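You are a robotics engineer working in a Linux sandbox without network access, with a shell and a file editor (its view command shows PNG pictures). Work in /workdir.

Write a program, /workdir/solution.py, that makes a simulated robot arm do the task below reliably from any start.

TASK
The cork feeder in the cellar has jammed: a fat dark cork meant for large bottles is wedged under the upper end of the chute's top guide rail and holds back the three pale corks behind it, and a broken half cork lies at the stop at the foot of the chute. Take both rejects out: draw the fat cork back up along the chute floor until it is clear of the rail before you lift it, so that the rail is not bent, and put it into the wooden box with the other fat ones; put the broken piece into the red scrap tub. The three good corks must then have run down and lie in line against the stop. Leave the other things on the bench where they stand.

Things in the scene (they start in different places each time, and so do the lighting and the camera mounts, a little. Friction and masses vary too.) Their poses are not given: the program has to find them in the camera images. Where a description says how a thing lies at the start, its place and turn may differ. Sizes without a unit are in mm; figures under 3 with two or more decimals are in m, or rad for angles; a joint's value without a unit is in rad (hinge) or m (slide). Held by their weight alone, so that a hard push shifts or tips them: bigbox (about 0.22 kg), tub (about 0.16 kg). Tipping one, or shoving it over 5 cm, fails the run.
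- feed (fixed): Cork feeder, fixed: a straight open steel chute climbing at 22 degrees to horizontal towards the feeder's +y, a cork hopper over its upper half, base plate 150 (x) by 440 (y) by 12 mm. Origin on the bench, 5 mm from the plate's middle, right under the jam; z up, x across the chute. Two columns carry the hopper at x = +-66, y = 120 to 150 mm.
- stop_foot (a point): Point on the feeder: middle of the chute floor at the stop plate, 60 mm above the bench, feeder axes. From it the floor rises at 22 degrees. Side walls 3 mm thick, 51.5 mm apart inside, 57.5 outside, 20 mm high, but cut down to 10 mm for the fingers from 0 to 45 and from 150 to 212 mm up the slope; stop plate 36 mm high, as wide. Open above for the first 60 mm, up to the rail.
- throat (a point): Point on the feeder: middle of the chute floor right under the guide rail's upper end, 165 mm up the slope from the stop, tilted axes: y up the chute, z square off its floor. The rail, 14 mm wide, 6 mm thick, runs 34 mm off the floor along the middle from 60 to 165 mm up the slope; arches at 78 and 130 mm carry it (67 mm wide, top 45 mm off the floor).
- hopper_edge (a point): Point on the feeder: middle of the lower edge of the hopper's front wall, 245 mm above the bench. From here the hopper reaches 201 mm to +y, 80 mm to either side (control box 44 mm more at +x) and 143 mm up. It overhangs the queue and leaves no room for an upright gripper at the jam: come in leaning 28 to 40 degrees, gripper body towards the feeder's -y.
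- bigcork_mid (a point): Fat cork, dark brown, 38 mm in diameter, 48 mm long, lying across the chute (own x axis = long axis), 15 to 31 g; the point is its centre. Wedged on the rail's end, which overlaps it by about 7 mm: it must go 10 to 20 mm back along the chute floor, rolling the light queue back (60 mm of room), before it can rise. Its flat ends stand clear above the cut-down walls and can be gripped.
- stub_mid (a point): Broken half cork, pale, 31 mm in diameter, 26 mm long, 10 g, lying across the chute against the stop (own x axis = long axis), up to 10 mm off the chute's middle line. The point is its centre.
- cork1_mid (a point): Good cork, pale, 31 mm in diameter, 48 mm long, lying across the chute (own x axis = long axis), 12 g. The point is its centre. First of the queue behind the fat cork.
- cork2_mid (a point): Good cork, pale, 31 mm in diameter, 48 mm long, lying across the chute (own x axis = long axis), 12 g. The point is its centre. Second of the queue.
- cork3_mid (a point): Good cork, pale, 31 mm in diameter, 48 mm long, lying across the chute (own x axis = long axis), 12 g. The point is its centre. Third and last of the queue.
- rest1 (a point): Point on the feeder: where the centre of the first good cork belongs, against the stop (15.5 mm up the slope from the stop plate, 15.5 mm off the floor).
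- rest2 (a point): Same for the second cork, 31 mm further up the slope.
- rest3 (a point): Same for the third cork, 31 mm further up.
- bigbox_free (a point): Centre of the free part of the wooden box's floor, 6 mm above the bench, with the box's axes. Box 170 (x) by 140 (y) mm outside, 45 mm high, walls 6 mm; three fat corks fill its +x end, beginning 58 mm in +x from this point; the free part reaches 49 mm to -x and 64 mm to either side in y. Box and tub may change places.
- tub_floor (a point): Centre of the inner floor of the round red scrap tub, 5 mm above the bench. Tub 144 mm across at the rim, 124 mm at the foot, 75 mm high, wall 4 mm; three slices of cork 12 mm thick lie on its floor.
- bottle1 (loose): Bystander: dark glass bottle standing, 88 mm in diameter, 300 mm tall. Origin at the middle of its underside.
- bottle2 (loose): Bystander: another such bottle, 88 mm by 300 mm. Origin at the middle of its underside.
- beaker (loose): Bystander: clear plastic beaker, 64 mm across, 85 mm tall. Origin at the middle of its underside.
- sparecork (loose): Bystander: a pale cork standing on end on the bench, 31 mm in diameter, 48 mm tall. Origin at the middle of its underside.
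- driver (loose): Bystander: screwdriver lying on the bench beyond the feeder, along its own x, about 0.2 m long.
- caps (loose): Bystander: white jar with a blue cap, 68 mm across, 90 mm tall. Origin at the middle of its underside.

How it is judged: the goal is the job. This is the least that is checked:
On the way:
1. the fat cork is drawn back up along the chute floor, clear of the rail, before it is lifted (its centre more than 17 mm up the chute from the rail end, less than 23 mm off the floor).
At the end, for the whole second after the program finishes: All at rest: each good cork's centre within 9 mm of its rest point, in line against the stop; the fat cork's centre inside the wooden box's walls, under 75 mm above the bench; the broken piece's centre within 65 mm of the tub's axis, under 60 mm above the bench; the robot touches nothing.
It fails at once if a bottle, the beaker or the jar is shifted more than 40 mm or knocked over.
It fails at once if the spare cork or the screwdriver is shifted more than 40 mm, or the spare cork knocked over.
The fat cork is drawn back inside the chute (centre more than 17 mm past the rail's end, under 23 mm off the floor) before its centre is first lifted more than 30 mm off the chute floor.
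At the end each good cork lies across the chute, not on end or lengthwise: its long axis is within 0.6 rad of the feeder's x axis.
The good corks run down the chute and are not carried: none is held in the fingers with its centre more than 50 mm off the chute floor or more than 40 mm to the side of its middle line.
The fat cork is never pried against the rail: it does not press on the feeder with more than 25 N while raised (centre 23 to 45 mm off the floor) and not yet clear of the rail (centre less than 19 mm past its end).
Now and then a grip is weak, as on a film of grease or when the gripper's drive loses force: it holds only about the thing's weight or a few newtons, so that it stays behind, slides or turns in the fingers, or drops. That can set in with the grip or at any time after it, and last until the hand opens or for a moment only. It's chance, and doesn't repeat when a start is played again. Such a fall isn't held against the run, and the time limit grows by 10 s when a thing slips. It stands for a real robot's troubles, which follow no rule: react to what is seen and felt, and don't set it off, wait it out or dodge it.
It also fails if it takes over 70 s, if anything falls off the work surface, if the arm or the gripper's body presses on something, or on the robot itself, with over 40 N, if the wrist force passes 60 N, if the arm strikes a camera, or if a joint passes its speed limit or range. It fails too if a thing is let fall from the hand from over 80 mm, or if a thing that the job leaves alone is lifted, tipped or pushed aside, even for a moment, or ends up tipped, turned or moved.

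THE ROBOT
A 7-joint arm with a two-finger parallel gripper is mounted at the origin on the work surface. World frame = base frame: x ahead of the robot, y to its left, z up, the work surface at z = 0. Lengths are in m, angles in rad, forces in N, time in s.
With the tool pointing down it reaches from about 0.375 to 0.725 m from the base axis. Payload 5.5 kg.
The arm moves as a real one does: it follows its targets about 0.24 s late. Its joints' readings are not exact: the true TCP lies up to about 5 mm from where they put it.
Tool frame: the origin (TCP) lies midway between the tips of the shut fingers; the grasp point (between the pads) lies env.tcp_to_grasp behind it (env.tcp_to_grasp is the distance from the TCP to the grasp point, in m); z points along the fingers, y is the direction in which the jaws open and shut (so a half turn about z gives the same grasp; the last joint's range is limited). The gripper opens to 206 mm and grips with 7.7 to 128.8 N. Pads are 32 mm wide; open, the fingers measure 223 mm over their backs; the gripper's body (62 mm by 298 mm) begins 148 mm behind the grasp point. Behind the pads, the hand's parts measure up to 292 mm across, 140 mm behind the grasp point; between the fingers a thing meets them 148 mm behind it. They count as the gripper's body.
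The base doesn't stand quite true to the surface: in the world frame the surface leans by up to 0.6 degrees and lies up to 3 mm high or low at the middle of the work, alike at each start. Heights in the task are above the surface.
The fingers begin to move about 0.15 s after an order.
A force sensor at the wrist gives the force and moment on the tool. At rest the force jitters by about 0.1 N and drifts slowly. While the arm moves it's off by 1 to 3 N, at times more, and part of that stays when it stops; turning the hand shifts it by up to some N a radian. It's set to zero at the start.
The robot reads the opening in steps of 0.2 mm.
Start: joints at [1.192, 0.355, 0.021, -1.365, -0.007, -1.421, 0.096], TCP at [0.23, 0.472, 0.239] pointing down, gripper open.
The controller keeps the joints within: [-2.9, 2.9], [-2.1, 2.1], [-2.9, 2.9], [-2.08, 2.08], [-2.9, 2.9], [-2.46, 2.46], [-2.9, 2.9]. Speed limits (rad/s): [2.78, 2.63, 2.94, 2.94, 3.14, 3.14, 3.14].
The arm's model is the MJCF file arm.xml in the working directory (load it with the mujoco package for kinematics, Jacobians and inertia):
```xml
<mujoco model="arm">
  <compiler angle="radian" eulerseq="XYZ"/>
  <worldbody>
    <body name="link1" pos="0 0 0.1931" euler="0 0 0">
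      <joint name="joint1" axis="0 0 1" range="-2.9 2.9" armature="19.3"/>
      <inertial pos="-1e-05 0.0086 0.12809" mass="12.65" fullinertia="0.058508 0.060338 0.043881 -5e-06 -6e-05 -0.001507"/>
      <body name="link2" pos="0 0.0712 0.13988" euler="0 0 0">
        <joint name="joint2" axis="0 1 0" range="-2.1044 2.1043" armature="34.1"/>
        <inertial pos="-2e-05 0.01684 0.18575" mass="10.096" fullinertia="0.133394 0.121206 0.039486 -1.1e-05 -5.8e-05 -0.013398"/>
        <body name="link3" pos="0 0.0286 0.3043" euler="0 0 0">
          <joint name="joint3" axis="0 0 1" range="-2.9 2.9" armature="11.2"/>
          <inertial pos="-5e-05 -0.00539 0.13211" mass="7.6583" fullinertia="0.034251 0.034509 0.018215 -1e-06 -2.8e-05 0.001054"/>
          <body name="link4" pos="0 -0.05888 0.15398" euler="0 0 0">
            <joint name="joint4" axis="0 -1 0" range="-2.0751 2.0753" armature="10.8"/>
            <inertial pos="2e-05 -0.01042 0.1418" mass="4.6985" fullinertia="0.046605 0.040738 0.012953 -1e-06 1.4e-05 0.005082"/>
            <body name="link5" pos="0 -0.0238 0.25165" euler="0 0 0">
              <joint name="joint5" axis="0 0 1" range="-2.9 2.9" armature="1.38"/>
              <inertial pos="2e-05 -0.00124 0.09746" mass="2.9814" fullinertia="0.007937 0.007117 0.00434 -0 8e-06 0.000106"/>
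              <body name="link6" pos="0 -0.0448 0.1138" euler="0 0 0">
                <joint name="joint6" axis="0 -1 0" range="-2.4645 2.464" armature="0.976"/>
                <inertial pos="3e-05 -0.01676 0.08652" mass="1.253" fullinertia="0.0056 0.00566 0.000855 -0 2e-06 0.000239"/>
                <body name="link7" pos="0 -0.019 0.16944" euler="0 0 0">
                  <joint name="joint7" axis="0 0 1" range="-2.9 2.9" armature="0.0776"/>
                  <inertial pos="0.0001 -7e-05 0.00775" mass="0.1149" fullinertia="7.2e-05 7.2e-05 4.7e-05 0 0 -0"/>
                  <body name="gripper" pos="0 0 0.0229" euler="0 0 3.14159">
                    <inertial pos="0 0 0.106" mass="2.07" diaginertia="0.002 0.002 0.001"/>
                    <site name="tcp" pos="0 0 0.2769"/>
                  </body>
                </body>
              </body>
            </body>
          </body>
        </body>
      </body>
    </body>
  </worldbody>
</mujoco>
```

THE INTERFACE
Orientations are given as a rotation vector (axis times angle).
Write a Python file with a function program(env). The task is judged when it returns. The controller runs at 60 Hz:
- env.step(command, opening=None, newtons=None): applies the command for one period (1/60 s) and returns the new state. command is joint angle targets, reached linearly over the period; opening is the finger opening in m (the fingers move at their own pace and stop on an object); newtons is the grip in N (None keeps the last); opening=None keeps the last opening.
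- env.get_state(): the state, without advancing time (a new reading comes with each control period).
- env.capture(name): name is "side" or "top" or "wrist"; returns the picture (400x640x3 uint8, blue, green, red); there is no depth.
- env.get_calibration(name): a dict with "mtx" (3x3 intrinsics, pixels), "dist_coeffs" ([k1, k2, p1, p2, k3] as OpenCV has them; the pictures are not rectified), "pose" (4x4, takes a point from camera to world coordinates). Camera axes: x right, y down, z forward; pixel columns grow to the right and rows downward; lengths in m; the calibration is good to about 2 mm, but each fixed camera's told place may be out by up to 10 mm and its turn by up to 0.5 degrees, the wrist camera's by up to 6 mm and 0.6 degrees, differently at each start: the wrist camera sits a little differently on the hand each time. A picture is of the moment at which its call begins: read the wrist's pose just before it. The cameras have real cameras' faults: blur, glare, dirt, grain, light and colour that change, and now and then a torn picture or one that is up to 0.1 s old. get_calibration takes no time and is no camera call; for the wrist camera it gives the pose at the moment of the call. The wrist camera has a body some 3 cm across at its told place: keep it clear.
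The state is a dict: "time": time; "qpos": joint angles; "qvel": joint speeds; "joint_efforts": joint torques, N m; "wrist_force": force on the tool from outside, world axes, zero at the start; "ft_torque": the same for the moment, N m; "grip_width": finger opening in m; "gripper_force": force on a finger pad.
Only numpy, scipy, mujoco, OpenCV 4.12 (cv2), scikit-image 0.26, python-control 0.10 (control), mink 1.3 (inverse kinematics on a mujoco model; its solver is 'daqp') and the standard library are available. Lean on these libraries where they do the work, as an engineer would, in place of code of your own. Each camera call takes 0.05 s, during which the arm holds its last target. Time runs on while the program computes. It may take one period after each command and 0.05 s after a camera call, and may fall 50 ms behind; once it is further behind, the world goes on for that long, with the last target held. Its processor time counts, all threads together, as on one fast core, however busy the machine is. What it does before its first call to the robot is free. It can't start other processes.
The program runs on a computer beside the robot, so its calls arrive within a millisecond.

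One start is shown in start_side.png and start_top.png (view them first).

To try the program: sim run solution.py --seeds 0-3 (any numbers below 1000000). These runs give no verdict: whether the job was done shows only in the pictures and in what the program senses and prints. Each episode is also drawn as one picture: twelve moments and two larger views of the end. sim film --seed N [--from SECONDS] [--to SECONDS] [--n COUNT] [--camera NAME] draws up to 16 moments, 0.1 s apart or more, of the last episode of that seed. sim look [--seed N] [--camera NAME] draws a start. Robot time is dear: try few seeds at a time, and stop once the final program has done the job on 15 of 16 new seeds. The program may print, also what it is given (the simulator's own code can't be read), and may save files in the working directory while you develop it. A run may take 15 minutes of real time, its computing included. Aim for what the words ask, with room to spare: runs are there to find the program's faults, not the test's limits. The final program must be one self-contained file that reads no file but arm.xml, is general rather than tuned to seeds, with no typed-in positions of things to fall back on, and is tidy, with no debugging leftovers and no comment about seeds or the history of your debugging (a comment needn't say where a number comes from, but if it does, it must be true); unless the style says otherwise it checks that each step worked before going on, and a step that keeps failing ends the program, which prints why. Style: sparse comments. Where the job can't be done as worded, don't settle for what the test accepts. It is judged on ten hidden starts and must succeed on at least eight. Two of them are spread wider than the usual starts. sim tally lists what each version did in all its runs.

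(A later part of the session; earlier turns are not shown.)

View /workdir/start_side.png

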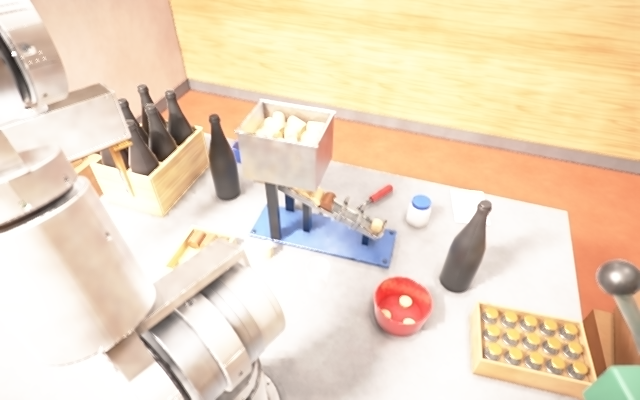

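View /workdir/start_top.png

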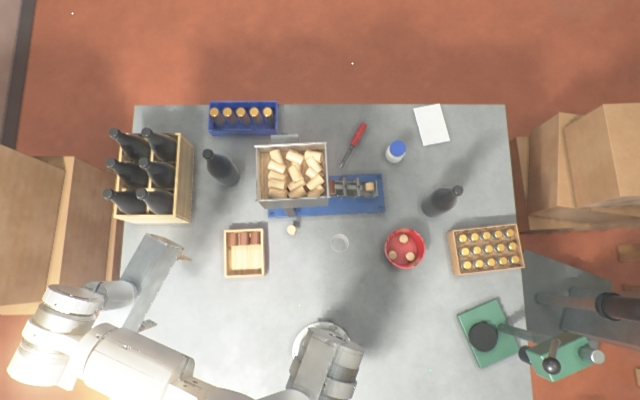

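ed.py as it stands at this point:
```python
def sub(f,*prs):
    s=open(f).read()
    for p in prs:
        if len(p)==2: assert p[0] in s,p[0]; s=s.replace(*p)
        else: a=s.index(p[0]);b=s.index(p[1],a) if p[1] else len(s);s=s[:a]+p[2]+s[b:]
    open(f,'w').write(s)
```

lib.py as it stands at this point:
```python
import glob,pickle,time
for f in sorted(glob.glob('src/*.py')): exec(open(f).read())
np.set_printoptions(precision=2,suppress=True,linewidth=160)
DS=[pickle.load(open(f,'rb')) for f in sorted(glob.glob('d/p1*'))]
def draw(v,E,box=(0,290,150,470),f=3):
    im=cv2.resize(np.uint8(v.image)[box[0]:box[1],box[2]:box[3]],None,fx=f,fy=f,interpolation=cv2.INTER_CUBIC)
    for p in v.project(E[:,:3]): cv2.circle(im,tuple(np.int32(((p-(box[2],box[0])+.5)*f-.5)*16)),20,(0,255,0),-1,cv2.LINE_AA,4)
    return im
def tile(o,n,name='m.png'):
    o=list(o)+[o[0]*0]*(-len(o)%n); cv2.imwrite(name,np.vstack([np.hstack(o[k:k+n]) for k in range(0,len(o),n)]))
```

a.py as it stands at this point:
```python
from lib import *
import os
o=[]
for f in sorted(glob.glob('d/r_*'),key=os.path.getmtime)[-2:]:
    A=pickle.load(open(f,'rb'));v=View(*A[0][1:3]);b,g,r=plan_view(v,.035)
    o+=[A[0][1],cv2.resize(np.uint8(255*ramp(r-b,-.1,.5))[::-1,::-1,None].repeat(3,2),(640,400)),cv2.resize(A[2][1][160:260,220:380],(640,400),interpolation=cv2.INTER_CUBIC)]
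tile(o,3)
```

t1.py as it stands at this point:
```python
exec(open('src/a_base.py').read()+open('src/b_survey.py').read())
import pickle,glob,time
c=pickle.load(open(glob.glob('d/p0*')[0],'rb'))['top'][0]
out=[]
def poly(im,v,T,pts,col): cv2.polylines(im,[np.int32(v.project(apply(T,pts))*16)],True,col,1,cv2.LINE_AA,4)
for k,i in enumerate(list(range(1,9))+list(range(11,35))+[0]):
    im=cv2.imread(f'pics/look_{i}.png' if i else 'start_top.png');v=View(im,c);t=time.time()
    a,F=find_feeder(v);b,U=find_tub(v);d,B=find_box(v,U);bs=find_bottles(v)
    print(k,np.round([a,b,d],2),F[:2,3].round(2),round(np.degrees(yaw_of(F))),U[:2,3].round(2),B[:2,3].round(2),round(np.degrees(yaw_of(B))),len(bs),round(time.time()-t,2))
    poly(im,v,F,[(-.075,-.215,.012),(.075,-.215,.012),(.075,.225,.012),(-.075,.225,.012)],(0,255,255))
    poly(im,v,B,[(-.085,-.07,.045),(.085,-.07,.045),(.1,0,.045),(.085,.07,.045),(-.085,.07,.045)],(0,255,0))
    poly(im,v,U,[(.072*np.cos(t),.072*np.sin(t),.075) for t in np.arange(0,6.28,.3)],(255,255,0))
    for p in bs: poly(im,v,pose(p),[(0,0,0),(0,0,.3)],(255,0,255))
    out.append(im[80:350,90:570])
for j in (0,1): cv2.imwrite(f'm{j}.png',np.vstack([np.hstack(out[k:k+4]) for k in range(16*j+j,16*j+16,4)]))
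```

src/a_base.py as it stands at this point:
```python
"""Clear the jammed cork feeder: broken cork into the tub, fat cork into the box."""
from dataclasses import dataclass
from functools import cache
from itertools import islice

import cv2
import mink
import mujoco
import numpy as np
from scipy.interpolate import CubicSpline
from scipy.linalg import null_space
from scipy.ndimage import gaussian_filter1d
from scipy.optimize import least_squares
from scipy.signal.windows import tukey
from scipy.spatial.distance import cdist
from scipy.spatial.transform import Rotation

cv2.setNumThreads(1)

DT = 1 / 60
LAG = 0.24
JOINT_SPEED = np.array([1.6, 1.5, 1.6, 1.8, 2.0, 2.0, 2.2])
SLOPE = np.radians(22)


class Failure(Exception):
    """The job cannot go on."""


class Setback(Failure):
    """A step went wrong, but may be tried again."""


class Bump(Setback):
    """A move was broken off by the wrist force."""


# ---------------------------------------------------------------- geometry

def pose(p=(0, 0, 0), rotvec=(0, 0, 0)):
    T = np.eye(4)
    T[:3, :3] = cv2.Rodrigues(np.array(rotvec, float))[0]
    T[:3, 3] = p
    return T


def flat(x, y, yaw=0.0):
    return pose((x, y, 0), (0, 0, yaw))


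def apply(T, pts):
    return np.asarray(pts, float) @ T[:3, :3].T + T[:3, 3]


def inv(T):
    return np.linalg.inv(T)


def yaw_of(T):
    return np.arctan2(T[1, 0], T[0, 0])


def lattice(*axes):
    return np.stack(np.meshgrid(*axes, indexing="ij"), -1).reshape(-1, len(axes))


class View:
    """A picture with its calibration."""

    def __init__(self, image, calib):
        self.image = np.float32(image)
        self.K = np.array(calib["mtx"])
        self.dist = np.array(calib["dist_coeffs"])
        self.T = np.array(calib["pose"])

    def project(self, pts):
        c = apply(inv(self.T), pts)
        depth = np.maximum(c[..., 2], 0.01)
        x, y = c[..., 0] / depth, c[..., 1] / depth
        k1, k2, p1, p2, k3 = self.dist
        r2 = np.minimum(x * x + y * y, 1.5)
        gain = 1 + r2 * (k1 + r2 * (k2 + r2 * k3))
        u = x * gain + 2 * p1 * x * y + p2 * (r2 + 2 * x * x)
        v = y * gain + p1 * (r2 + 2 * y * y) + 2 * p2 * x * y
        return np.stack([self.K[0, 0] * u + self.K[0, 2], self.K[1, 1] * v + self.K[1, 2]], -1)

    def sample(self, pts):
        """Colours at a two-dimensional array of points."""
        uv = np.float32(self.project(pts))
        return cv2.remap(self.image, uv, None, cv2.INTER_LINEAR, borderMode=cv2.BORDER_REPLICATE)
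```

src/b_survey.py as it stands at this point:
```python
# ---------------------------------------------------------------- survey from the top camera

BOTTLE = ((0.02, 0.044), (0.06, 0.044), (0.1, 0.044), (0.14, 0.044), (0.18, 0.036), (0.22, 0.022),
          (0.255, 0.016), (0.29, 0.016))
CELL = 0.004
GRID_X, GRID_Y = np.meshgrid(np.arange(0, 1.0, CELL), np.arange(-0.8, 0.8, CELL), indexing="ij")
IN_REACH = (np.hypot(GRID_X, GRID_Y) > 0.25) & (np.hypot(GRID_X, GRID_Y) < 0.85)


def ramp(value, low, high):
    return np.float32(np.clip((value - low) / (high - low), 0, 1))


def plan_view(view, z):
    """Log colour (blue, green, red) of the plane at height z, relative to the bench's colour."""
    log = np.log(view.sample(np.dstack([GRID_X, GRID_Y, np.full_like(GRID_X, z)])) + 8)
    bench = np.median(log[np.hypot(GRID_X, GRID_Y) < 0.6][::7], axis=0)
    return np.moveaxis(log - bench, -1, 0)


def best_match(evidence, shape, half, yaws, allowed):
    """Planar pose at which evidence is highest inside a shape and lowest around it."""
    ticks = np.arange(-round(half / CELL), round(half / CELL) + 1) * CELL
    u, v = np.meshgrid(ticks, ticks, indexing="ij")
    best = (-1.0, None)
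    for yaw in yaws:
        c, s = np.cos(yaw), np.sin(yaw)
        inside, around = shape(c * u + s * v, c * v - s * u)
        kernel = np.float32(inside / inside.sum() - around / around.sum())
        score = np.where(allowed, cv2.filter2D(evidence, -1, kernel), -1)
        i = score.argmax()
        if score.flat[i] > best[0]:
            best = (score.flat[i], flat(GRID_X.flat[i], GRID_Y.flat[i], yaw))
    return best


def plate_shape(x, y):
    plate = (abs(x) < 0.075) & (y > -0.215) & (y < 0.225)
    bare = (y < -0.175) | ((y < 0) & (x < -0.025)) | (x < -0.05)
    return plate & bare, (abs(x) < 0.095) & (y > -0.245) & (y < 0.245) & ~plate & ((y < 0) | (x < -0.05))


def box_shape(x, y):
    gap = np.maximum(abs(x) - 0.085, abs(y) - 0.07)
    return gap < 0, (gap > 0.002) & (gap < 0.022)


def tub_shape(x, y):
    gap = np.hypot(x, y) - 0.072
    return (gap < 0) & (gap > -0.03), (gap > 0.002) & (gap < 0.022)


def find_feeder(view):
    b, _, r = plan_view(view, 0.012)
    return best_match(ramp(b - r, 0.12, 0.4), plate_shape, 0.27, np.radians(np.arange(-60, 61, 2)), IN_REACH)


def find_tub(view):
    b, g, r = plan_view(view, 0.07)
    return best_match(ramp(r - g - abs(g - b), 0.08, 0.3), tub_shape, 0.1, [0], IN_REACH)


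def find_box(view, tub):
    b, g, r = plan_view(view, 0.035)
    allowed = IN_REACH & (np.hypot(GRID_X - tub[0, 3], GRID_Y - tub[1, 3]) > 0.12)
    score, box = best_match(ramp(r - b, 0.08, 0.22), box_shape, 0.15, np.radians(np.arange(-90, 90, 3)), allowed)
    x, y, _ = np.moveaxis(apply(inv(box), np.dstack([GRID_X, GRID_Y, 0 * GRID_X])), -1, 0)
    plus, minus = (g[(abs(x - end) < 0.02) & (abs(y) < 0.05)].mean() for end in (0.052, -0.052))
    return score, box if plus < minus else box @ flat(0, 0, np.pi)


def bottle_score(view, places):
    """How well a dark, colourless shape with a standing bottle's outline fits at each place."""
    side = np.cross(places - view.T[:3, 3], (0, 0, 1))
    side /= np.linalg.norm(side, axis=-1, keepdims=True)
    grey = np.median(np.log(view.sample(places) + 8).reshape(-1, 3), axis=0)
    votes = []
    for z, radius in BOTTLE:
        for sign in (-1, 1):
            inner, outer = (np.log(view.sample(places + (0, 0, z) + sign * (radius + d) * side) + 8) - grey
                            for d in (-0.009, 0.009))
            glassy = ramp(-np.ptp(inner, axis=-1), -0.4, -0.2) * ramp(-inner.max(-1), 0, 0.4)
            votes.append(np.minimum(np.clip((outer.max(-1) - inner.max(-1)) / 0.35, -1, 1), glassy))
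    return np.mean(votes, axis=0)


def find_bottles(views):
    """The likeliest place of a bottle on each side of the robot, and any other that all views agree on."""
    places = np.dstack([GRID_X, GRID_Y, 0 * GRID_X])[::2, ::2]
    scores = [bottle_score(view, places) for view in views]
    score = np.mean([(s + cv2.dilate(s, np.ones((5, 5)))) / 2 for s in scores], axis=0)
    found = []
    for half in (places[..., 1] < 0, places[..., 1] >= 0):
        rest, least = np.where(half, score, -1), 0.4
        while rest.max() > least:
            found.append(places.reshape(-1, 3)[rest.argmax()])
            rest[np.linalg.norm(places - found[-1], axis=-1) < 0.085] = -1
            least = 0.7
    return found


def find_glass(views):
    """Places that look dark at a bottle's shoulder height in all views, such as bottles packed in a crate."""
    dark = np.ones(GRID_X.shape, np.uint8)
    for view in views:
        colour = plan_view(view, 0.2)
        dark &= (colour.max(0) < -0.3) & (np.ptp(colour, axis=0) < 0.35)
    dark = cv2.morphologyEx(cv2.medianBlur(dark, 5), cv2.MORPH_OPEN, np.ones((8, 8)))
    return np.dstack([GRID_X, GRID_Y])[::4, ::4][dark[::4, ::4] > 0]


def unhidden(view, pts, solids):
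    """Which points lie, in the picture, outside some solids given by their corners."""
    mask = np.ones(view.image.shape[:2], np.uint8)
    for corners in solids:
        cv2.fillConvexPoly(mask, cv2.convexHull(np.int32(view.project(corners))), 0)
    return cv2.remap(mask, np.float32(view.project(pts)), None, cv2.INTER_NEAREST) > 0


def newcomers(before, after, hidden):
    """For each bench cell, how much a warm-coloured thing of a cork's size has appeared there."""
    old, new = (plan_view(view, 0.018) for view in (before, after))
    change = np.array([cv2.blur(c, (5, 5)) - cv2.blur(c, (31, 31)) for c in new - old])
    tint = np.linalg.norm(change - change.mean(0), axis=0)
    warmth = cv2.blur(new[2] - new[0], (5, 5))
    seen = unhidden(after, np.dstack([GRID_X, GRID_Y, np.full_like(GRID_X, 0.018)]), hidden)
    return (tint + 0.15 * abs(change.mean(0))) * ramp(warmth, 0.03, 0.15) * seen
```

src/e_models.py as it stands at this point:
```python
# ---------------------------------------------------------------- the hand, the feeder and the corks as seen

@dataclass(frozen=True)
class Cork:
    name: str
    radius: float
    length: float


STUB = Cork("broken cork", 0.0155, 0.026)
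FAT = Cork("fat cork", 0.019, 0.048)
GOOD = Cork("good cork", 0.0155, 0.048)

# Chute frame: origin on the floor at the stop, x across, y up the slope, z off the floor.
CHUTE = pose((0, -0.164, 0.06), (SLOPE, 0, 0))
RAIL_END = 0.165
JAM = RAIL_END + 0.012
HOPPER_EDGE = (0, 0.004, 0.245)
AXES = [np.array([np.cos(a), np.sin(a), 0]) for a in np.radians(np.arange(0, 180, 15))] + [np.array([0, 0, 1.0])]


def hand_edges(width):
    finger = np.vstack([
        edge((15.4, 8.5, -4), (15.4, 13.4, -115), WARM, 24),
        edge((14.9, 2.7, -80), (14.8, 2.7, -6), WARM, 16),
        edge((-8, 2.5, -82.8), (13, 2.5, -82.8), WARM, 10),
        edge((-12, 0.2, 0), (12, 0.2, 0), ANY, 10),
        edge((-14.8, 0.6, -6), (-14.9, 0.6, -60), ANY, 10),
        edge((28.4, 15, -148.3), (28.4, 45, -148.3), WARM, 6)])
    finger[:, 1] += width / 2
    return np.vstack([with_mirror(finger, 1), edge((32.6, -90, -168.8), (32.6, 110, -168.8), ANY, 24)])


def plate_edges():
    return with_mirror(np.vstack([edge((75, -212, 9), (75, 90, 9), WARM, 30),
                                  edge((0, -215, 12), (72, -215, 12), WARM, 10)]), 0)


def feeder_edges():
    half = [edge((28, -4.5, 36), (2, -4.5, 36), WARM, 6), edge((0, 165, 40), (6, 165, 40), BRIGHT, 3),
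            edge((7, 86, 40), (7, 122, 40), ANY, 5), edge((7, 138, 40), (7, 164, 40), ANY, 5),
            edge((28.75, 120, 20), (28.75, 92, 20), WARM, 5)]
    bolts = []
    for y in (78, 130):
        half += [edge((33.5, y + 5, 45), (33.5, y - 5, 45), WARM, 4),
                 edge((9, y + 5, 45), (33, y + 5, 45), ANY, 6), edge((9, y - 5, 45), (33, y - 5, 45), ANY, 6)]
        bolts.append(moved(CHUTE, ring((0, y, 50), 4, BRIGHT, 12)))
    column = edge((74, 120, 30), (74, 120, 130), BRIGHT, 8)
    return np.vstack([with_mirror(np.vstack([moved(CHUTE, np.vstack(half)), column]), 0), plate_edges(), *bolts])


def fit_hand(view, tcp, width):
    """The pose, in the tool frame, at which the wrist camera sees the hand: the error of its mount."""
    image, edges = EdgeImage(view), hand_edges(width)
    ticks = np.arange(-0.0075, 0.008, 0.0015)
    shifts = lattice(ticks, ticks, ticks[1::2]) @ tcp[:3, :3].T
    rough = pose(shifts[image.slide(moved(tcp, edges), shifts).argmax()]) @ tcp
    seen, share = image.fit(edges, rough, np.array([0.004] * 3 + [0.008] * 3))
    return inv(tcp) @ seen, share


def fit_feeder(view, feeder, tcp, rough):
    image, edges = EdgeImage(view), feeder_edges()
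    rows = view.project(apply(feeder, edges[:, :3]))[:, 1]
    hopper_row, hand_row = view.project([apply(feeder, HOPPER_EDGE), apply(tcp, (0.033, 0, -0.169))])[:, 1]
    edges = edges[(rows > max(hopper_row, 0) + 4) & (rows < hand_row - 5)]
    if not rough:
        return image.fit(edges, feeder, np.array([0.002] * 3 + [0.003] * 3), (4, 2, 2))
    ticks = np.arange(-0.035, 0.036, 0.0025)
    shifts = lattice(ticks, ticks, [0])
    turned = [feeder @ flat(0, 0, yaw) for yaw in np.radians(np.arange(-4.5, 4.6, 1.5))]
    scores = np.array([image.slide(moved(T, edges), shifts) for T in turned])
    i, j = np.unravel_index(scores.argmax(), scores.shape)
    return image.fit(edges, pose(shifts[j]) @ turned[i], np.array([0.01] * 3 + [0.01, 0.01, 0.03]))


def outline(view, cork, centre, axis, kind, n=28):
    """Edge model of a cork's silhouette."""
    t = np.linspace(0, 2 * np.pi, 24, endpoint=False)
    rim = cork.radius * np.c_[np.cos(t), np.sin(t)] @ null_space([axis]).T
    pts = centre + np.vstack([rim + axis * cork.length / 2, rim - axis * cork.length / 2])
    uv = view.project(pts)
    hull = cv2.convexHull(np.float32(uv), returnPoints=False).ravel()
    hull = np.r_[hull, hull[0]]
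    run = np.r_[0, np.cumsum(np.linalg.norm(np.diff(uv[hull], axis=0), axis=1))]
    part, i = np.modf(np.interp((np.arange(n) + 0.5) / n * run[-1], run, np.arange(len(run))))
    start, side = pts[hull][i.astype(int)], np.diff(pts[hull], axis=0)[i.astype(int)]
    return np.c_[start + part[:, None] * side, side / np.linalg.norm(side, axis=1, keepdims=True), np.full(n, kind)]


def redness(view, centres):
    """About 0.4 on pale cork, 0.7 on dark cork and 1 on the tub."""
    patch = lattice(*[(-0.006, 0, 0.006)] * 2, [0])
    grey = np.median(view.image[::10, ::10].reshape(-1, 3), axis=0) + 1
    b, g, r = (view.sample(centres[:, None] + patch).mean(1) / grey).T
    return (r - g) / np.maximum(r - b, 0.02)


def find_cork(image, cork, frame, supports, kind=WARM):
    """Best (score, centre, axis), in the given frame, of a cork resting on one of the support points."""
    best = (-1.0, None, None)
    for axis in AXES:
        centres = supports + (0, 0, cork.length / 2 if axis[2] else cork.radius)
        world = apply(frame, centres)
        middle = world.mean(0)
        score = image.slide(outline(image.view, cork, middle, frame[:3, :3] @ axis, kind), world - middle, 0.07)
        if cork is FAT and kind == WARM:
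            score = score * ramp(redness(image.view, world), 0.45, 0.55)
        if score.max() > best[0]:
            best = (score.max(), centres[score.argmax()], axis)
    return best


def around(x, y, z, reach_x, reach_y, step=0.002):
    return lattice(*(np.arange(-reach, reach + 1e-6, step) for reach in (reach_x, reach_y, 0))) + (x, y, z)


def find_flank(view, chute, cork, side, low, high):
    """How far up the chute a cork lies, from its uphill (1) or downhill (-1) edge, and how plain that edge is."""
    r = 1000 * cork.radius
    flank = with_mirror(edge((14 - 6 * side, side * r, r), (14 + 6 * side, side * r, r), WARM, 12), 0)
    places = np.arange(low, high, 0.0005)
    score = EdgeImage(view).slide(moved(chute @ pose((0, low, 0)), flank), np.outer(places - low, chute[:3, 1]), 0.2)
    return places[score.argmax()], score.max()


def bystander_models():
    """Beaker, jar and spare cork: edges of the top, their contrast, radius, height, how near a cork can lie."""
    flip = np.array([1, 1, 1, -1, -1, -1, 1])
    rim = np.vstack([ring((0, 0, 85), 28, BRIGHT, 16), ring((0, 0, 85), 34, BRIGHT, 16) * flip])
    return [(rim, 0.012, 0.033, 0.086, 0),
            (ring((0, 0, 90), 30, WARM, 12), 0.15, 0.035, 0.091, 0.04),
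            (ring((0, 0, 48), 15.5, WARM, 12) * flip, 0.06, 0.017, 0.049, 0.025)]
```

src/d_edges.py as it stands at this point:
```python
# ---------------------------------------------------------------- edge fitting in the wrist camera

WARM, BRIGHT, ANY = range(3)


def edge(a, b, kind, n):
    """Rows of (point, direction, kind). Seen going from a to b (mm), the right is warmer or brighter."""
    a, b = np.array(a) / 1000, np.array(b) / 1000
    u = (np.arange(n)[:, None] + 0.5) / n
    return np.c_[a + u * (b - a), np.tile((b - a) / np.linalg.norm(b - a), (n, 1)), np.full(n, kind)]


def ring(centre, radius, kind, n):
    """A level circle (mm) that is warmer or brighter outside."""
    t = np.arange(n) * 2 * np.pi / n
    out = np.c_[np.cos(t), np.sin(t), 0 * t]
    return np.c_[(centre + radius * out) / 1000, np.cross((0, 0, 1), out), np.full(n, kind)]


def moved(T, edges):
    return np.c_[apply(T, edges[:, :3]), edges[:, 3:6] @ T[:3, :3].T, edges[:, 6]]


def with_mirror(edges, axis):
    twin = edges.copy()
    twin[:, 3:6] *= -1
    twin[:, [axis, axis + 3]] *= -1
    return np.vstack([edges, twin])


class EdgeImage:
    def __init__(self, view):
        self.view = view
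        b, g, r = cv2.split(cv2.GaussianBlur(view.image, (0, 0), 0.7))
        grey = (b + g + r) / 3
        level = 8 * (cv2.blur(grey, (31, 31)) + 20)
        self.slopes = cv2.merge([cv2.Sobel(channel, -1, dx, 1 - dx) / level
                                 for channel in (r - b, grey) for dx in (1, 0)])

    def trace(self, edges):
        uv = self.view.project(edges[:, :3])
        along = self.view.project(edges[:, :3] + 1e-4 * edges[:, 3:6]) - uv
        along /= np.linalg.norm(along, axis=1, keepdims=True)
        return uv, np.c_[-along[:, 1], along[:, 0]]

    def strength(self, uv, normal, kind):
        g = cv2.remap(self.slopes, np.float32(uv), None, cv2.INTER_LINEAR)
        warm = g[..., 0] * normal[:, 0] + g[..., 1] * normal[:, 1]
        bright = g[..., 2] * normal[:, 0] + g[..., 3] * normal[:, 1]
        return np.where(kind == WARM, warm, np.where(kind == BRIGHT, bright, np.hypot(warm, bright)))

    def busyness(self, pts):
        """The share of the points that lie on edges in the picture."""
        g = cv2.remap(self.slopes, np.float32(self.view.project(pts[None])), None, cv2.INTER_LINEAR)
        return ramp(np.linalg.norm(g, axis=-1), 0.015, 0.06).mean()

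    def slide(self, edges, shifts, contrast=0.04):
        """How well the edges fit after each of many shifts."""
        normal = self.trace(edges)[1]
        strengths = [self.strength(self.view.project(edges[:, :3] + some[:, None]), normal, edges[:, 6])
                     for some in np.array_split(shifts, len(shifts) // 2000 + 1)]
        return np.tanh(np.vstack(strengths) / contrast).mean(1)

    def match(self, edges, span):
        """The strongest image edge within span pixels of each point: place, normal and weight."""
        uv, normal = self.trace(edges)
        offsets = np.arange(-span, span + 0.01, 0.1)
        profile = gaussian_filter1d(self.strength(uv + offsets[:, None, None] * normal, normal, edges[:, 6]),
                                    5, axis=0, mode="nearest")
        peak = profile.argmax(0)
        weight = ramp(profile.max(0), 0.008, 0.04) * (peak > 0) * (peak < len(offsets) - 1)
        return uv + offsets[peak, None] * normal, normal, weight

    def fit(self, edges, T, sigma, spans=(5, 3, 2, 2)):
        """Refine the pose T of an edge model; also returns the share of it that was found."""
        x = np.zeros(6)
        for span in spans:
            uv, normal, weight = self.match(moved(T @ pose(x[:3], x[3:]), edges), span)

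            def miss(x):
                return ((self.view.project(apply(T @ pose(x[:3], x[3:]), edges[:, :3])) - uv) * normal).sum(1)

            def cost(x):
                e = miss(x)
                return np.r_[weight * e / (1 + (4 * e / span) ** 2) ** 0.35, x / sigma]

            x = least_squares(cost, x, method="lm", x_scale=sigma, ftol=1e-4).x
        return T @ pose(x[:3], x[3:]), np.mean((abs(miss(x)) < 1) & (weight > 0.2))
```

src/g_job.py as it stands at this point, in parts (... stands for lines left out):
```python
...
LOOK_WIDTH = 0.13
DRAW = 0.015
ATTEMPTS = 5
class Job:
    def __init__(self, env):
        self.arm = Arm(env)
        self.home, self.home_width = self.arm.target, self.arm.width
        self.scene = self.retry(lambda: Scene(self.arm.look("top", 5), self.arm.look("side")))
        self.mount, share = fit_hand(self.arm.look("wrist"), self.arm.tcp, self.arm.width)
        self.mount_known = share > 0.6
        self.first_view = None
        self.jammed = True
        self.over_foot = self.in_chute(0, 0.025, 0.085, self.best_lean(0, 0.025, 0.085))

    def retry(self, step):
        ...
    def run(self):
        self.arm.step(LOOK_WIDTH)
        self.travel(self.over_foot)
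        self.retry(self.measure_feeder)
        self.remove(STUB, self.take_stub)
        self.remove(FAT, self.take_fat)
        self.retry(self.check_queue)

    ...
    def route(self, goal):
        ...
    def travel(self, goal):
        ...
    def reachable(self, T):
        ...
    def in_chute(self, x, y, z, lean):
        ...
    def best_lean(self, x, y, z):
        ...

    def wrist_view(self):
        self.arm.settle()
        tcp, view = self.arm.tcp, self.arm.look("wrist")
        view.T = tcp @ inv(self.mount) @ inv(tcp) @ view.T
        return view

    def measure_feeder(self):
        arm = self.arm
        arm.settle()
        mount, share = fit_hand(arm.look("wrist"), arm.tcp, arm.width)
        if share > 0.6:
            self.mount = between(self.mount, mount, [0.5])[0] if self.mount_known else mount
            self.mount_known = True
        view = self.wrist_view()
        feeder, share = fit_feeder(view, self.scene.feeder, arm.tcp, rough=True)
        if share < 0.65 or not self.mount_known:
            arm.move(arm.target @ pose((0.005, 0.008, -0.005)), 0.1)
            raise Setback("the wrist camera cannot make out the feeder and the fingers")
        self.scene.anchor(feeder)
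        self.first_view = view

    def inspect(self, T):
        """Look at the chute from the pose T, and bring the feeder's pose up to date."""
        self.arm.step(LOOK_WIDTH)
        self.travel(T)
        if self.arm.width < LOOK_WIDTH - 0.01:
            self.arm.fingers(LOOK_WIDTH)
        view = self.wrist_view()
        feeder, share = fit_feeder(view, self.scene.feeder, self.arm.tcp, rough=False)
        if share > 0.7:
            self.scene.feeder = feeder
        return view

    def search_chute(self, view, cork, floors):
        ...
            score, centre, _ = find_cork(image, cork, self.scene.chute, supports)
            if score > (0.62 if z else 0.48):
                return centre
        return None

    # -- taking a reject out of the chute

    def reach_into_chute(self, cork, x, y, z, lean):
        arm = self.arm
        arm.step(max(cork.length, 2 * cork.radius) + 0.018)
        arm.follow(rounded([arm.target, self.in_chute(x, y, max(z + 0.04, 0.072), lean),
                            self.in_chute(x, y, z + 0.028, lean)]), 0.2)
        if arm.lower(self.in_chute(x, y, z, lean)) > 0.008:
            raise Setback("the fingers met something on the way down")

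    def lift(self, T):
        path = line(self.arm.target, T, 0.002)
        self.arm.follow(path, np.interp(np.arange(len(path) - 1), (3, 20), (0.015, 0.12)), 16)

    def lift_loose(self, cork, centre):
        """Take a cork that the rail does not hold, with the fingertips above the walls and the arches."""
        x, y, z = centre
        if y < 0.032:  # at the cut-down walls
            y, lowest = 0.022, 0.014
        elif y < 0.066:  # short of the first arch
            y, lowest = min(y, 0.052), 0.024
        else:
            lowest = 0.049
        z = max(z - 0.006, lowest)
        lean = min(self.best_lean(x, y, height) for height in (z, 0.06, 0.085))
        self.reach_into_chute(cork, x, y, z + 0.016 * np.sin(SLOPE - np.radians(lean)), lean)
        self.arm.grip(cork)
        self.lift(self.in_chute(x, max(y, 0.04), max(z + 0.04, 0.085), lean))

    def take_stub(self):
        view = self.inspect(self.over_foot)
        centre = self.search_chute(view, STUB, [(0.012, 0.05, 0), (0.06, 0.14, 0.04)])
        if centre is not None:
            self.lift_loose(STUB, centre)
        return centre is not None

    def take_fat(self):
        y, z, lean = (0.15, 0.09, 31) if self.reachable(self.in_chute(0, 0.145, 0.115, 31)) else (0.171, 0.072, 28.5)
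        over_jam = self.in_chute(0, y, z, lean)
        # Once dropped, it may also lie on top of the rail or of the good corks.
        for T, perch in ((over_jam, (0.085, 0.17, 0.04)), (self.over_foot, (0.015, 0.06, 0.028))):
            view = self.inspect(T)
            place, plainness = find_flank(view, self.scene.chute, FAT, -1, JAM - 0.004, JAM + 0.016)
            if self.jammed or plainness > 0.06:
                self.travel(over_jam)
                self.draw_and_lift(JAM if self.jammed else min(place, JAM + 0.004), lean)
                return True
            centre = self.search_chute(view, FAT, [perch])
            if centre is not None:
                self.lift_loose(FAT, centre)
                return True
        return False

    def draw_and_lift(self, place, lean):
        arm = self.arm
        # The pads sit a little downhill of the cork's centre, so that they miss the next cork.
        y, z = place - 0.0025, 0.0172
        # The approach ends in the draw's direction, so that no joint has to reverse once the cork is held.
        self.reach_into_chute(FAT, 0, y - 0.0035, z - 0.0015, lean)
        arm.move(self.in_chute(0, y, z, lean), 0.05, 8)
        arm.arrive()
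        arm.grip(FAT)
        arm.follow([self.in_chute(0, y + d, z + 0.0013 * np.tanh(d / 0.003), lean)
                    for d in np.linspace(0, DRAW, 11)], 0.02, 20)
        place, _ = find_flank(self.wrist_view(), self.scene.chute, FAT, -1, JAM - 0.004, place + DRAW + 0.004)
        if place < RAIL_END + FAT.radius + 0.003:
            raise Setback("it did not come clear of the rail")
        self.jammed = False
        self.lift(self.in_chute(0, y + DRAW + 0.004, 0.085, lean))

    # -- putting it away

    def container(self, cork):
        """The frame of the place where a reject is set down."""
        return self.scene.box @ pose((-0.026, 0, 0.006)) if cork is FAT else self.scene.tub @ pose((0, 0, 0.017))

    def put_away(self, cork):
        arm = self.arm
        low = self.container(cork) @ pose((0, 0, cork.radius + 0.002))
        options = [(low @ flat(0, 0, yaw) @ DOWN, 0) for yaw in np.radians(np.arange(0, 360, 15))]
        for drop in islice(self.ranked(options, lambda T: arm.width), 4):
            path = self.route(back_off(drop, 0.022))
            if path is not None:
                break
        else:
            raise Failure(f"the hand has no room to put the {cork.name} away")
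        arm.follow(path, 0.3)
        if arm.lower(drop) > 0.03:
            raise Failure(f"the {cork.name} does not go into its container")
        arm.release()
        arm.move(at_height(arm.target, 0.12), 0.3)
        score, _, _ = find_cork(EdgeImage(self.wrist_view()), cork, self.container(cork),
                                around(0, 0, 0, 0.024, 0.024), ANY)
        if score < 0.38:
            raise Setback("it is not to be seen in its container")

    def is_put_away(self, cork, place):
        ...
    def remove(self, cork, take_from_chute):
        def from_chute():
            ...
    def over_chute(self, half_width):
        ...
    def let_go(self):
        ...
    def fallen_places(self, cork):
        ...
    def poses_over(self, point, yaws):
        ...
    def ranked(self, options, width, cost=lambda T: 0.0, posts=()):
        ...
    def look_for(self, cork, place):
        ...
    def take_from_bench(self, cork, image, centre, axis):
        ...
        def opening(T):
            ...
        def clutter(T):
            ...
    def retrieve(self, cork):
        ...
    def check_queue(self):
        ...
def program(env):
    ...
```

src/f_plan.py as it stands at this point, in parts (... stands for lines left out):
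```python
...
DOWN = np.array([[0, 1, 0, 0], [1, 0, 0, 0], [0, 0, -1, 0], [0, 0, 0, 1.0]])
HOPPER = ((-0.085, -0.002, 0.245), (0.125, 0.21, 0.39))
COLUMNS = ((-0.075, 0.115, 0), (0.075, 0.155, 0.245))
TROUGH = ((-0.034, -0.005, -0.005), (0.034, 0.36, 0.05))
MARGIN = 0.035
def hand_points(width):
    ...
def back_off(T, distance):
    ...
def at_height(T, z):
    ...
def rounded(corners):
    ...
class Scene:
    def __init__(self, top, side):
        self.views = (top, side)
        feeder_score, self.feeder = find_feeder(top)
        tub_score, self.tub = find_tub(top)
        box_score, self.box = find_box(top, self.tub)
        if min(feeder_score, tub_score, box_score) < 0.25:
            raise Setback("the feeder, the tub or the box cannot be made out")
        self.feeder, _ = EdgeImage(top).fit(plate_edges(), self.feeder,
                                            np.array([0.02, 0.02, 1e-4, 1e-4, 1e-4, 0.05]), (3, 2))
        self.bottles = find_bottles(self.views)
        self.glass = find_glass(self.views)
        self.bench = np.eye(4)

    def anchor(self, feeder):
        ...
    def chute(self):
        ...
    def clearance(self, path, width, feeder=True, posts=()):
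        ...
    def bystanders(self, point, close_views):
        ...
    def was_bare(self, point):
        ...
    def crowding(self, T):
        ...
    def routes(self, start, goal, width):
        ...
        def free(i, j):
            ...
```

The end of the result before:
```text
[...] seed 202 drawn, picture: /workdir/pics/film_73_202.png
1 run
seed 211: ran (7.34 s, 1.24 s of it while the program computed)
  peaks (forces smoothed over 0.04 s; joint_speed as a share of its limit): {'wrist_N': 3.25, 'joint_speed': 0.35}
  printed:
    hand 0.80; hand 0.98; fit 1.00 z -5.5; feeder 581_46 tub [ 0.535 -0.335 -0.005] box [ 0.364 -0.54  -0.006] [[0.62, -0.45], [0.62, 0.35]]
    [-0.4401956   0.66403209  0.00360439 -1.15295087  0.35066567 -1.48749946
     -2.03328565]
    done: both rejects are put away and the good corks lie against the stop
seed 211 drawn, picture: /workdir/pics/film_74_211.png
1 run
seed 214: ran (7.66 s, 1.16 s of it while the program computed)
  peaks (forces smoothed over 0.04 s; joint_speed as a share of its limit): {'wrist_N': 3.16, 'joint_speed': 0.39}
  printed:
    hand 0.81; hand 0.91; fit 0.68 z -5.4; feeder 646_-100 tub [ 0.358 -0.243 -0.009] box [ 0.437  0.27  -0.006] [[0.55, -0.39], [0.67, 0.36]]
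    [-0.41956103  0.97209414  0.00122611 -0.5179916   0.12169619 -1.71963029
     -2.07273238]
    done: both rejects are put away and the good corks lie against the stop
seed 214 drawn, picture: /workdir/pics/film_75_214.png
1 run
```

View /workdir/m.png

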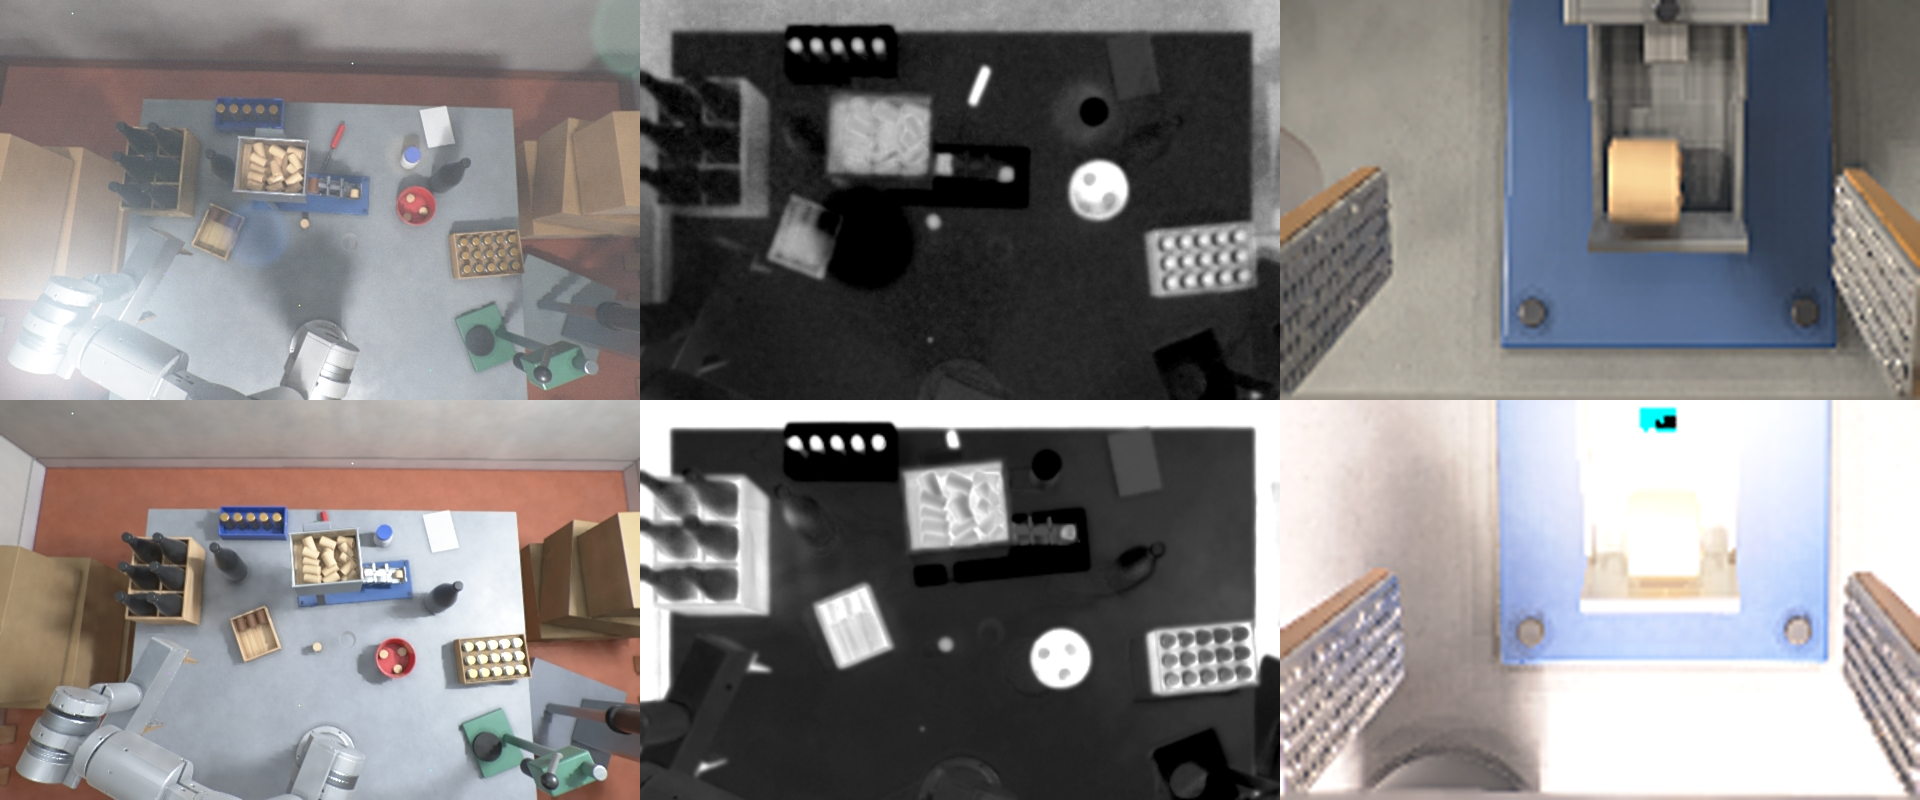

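```bash
cd /workdir; cp src/b_survey.py old_survey.txt; python - <<'E'
from ed import sub
sub('src/a_base.py',("def yaw_of","def lattice",""))
open('lib.py','a').write("yaw_of=lambda T:np.arctan2(T[1,0],T[0,0])\n")
sub('src/b_survey.py',("def box_shape","def tub_shape",""),("0.08, 0.3), tub_shape","0.08, 0.38), tub_shape"),
("def find_box","def bottle_score",'''def find_box(view, tub):
    """A wood-coloured rectangle of the box's size with an edge along each of its four sides."""
    b, g, r = plan_view(view, 0.035)
    slope = np.gradient(cv2.GaussianBlur(np.clip(r - b, -0.15, 0.3), (0, 0), 1.5))
    allowed = IN_REACH & (np.hypot(GRID_X - tub[0, 3], GRID_Y - tub[1, 3]) > 0.12)
    wood = allowed * cv2.blur(ramp(r - b, 0.02, 0.14), (27, 27))
    best = (-1.0, None)
    for yaw in np.radians(np.arange(-90, 90, 3)):
        sides = []
        for quarter, (out, half) in enumerate(((0.086, 0.06), (0.072, 0.075)) * 2):
            c, s = np.cos(yaw + quarter * np.pi / 2), np.sin(yaw + quarter * np.pi / 2)
            step = np.tanh(np.float32(-c / 0.025) * slope[0] + np.float32(-s / 0.025) * slope[1])
            offsets = -(np.array([c, s]) * out + np.outer(np.linspace(-half, half, 10), (-s, c))) / CELL
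            sides.append(sum(np.roll(step, offset, (0, 1)) for offset in offsets.round().astype(int)) / 10)
        score = wood * (np.min(sides, axis=0) + np.mean(sides, axis=0)) / 2
        i = score.argmax()
        if score.flat[i] > best[0]:
            best = (score.flat[i], flat(GRID_X.flat[i], GRID_Y.flat[i], yaw))
    score, box = best
    x, y, _ = np.moveaxis(apply(inv(box), np.dstack([GRID_X, GRID_Y, 0 * GRID_X])), -1, 0)
    plus, minus = ((r - 2 * g)[(abs(x - end) < 0.02) & (abs(y) < 0.05)].mean() for end in (0.052, -0.052))
    return score, box if plus > minus else box @ flat(0, 0, np.pi)


'''))
sub('src/e_models.py',("def bystander_models",'''def find_rim(view, frame, rim):
    """How plain the far part of a container's rim is, and the container's frame shifted onto it."""
    edges = moved(frame, rim)
    edges = edges[view.project(edges[:, :3])[:, 1].argsort()[:len(edges) // 2]]
    shifts = around(0, 0, 0, 0.024, 0.024)
    score = EdgeImage(view).slide(edges, shifts, 0.08) - 4 * np.linalg.norm(shifts, axis=1)
    return score.max(), pose(shifts[score.argmax()]) @ frame


def box_rim():
    corners = [(-85, 70, 45), (85, 70, 45), (85, -70, 45), (-85, -70, 45)]
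    return np.vstack([edge(corners[i - 1], corners[i], WARM, 20) for i in range(4)])


def tub_rim():
    return reverse(ring((0, 0, 75), 72, WARM, 80))


def bystander_models'''),("    flip = np.array([1, 1, 1, -1, -1, -1, 1])\n",""),("ring((0, 0, 85), 34, BRIGHT, 16) * flip","reverse(ring((0, 0, 85), 34, BRIGHT, 16))"),("ring((0, 0, 48), 15.5, WARM, 12) * flip","reverse(ring((0, 0, 48), 15.5, WARM, 12))"))
sub('src/d_edges.py',("def with_mirror","def reverse(edges):\n    return edges * (1, 1, 1, -1, -1, -1, 1)\n\n\ndef with_mirror"),("    twin = edges.copy()\n    twin[:, 3:6] *= -1\n","    twin = reverse(edges)\n"))
sub('src/g_job.py',
("        self.travel(self.over_foot)\n        self.retry(self.measure_feeder)","        self.measure_feeder()"),
("        self.jammed = True\n","        self.jammed = self.stub_at_stop = True\n"),
("    def measure_feeder","    def inspect",'''    def measure_mount(self):
        self.arm.settle()
        mount, share = fit_hand(self.arm.look("wrist"), self.arm.tcp, self.arm.width)
        if share > 0.6:
            self.mounts += 1
            self.mount = between(self.mount, mount, [1 / self.mounts])[0]

    def measure_feeder(self):
        """Fit the feeder from above its foot, from other angles too if glare spoils the first picture."""
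        scene = self.scene
        pivot = scene.chute @ pose((0, 0.025, 0.06))
        fits = []
        for turn in np.radians([(0, 0, 0), (0, -22, 0), (-16, -10, 0), (0, 22, 0)]):
            T = pivot @ pose(rotvec=turn) @ inv(pivot) @ self.over_foot
            if fits and (scene.clearance([T], LOOK_WIDTH, feeder=False)[0] < 0.025 or self.route(T) is None):
                continue
            self.travel(T)
            self.measure_mount()
            view = self.wrist_view()
            feeder, share = fit_feeder(view, scene.feeder, self.arm.tcp, rough=True)
            fits.append((share if self.mounts else 0, feeder, view, T))
            if fits[-1][0] > 0.8:
                break
        share, feeder, self.first_view, self.over_foot = max(fits, key=lambda fit: fit[0])
        if share < 0.55:
            raise Failure("the wrist camera cannot make out the feeder and the fingers")
        scene.anchor(feeder)

'''),
("        self.mount, share = fit_hand","        self.first_view","        self.mount, self.mounts = np.eye(4), 0\n        self.measure_mount()\n"),
("    def reach_into_chute","    def lift_loose",'''    def grip_in_chute(self, cork, opening, point, lead, lean):
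        """The approach ends with a short lead in the way the cork is to go, which takes up the joints' friction."""
        arm = self.arm
        x, y, z = np.subtract(point, lead)
        arm.step(opening)
        arm.follow(rounded([arm.target, self.in_chute(x, y, max(z + 0.04, 0.072), lean),
                            self.in_chute(x, y, z + 0.028, lean)]), 0.2)
        if arm.lower(self.in_chute(x, y, z, lean)) > 0.008:
            raise Setback("the fingers met something on the way down")
        arm.move(self.in_chute(*point, lean), 0.05, 8)
        arm.arrive()
        arm.grip(cork)

    def lift(self, T, limit):
        path = line(self.arm.target, T, 0.002)
        self.arm.follow(path, np.interp(np.arange(len(path) - 1), (3, 20), (0.015, 0.12)), limit)

'''),
("def lift_loose(self, cork, centre):","def lift_loose(self, cork, centre, play=0.009):"),("y, lowest = 0.022, 0.014","y, lowest = 0.023, 0.0165"),("0.052), 0.024","0.052), 0.0265"),("lowest = 0.049","lowest = 0.0515"),
("        self.reach_into_chute(cork, x","    def take_fat",'''        self.grip_in_chute(cork, max(cork.length, 2 * cork.radius) + 2 * play,
                           (x, y, z + 0.016 * np.sin(SLOPE - np.radians(lean))), (0, 0.001, 0.003), lean)
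        self.lift(self.in_chute(x, max(y, 0.044), max(z + 0.04, 0.085), lean), 28)

    def take_stub(self):
        view = self.inspect(self.over_foot)
        centre = self.search_chute(view, STUB, [(0.012, 0.05, 0), (0.06, 0.14, 0.04)])
        untouched, self.stub_at_stop = self.stub_at_stop, False
        if centre is not None:
            self.lift_loose(STUB, centre)
        elif untouched:  # feel for it across the whole width of the chute
            self.lift_loose(STUB, (0, STUB.radius, STUB.radius), 0.016)
        return untouched or centre is not None

'''),
("        # The approach ends in the draw's","        arm.follow([self","        self.grip_in_chute(FAT, FAT.length + 0.018, (0, y, z), (0, 0.0035, 0.0015), lean)\n"),
("0.085, lean))\n\n    # -- putting","0.085, lean), 16)\n\n    # -- putting"),
("self.route(back_off(drop, 0.022))","self.route(at_height(drop, 0.13))"),
("        arm.follow(path, 0.3)\n","        arm.follow(path, 0.3)\n        drop = self.retry(lambda: self.confirm_container(cork)) @ drop\n        arm.move(back_off(drop, 0.022), 0.15, 10)\n"),
("    def put_away",'''    def confirm_container(self, cork):
        """Find the container under the hand; returns the correction made to its place."""
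        name, rim = ("box", box_rim()) if cork is FAT else ("tub", tub_rim())
        expected = getattr(self.scene, name)
        score, found = find_rim(self.wrist_view(), expected, rim)
        if score < 0.25:
            raise Setback(f"the {name} is not under the hand")
        setattr(self.scene, name, found)
        return found @ inv(expected)

    def put_away'''))
sub('src/f_plan.py',("box_score) < 0.25","box_score) < 0.15"))
E
echo "_wrap(None,'find_rim',lambda r,v,f,*a:print('rim %.2f'%r[0],((r[1]-f)[:2,3]*1e3).round(),end='; '))" >> dbg.txt
cat > a.py <<'E'
from lib import *
rng=np.random.default_rng(0);V=[]
for f in sorted(glob.glob('d/r_*')):
    A=pickle.load(open(f,'rb'));W=[l for l in A if l[0]=='wrist'];V.append(A[0][1:3])
    s=Scene(*[View(*a[1:3]) for a in A[:2]]);s.anchor(fit_feeder(View(*W[0][1:3]),s.feeder,W[0][4],True)[0]);o=[]
    for l in W:
        for fr,rim in((s.tub,tub_rim()),(s.box,box_rim())):
            if np.linalg.norm((l[4]-fr)[:2,3])<.035: sc,T=find_rim(View(*l[1:3]),fr,rim);o+=[sc,*(T-fr)[:2,3]*1e3]
    if o:print(f,np.array(o))
V+=[(cv2.imread(f'pics/look_{i}.png'),V[0][1]) for i in range(3,9)]
Y,X=np.mgrid[:400,:640];bad=np.zeros(4);n=0;S=[]
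for im,c in V:
    def go(im):
        v=View(im,c);a,F=find_feeder(v);b,U=find_tub(v);t=time.time();d,B=find_box(v,U);return (a,b,d,time.time()-t),F,U,B
    s,F,U,B=go(im);S.append([*s,*B[:2,3],abs(B[1,3]),np.degrees(yaw_of(B))])
    for T in (F,U,B,B):
        J=np.float32(im)*.7+40;p=View(im,c).project(T[:3,3])+rng.uniform(-35,35,2)
        J+=cv2.GaussianBlur(np.float32(np.hypot(X-p[0],Y-p[1])<rng.uniform(15,45)),(0,0),2)[...,None]*rng.uniform(0,35,3)
        s2,*R=go(J.clip(0,255));e=[np.linalg.norm((a-b)[:3,3]) for a,b in zip(R,(F,U,B))];n+=1
        b=np.r_[np.array(e)>.02,R[2][0,0]*B[0,0]<0];bad+=b
        if b.any() or min(s2[:3])<.2:print('bad',np.array(e),np.array(s2))
print(np.percentile(S,[0,50,100],axis=0),bad,n)
E
python a.py
```

```text
d/r_488_-11.pkl [ 0.98 -6.    0.    0.94 -2.    0.  ]
d/r_494_-47.pkl [0.98 2.   2.   0.58 2.   2.  ]
d/r_499_140.pkl [ 0.99  2.    2.    0.97 -2.    4.  ]
d/r_507_67.pkl [ 0.98  2.    0.    0.9  -6.    4.  ]
d/r_524_-26.pkl [ 0.99 -2.    0.    0.92 -2.    6.  ]
d/r_532_60.pkl [ 0.98  4.    0.    0.95 -2.    2.  ]
d/r_546_-27.pkl [ 0.99 -2.    2.    0.81  2.   -2.  ]
d/r_556_-11.pkl [ 0.97  0.    0.    0.95 -6.    4.  ]
d/r_569_63.pkl [ 0.95 -8.    0.    0.85 -2.   10.  ]
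d/r_584_115.pkl [ 0.99  0.   -2.    0.95 -2.   -2.  ]
d/r_586_84.pkl [ 0.98 -4.    0.    0.94 -6.   10.  ]
d/r_589_59.pkl [ 0.99  0.   -2.    0.9  -4.    6.  ]
d/r_589_6.pkl [ 0.96 -2.   -2.    0.95 -6.    6.  ]
d/r_598_10.pkl [ 0.99 -2.    0.    0.88  0.    4.  ]
d/r_605_11.pkl [ 0.99 -2.   -2.    0.93 -2.   10.  ]
d/r_612_-81.pkl [0.99 0.   2.  ]
d/r_614_74.pkl [ 0.97  2.    6.    0.99 -2.   -2.  ]
d/r_625_-47.pkl [ 0.99  0.   -2.    0.96  0.    8.  ]
d/r_634_3.pkl [ 0.98 -2.    4.    0.68  0.    2.  ]
d/r_638_-51.pkl [ 0.95 -4.    4.    0.95 -2.    0.  ]
d/r_640_30.pkl [ 0.98  2.    4.    0.98 -4.   -2.  ]
d/r_640_50.pkl [ 0.99 -2.    2.    0.95 -4.    8.  ]
d/r_641_-97.pkl [ 0.99  0.    2.    0.99  0.   -2.  ]
d/r_692_-65.pkl [ 1.    0.    0.    0.95 -2.    8.  ]
bad [0. 0. 0.] [0.31 0.81 0.89 0.13]
bad [0.18 0.   0.  ] [0.21 0.65 0.93 0.12]
bad [0.   0.   0.95] [0.27 0.7  0.59 0.13]
bad [0.   0.   0.95] [0.35 0.65 0.58 0.13]
bad [0.01 0.   0.95] [0.32 0.7  0.59 0.13]
bad [0.   0.   0.95] [0.33 0.7  0.58 0.13]
bad [0.   0.   0.36] [0.29 0.77 0.61 0.12]
bad [0.   0.   0.36] [0.26 0.76 0.61 0.11]
bad [0. 0. 0.] [0.63 0.13 0.96 0.11]
bad [0.   0.   0.33] [0.61 0.7  0.67 0.12]
[[  0.51   0.48   0.65   0.11   0.3   -0.37   0.2  -24.  ]
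 [  0.82   0.84   0.96   0.12   0.38   0.26   0.31   6.  ]
 [  0.86   0.88   0.99   0.15   0.47   0.38   0.38  27.  ]] [1. 0. 7. 7.] 148
```

```bash
cd /workdir; python - <<'E'
from ed import sub
sub('src/b_survey.py',("np.clip(r - b, -0.15, 0.3)","np.clip(r - b, -0.3, 0.5)"),
("    wood = allowed * cv2.blur(ramp(r - b, 0.02, 0.14), (27, 27))\n","""    wood = allowed * (0.7 + 0.3 * cv2.blur(ramp(r - b, 0.02, 0.14), (27, 27)))
    busy = cv2.blur(ramp(np.hypot(*np.gradient(cv2.GaussianBlur(g, (0, 0), 1.5))), 0.012, 0.04), (15, 15))
"""),
("        score = wood * (np.min","        i = score",'''        to_floor = np.round(0.026 / CELL * np.array([np.cos(yaw), np.sin(yaw)])).astype(int)
        plain = 1 - 0.7 * np.minimum(np.roll(busy, to_floor, (0, 1)), np.roll(busy, -to_floor, (0, 1)))
        score = wood * plain * (np.min(sides, axis=0) + np.mean(sides, axis=0)) / 2
'''),("with an edge along each of its four sides.","with an edge along all four sides and a bare part of floor."))
E
python a.py | grep -v '^d/r'
```

```text
bad [0. 0. 0.] [0.31 0.81 0.86 0.16]
bad [0.18 0.   0.  ] [0.21 0.65 0.92 0.16]
bad [0. 0. 0.] [0.29 0.77 0.64 0.13]
bad [0. 0. 0.] [0.63 0.13 0.89 0.15]
[[  0.51   0.48   0.71   0.13   0.29  -0.36   0.21 -27.  ]
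 [  0.82   0.84   0.87   0.15   0.38   0.27   0.32   6.  ]
 [  0.86   0.88   0.96   0.17   0.47   0.38   0.38  27.  ]] [1. 0. 0. 2.] 148
```

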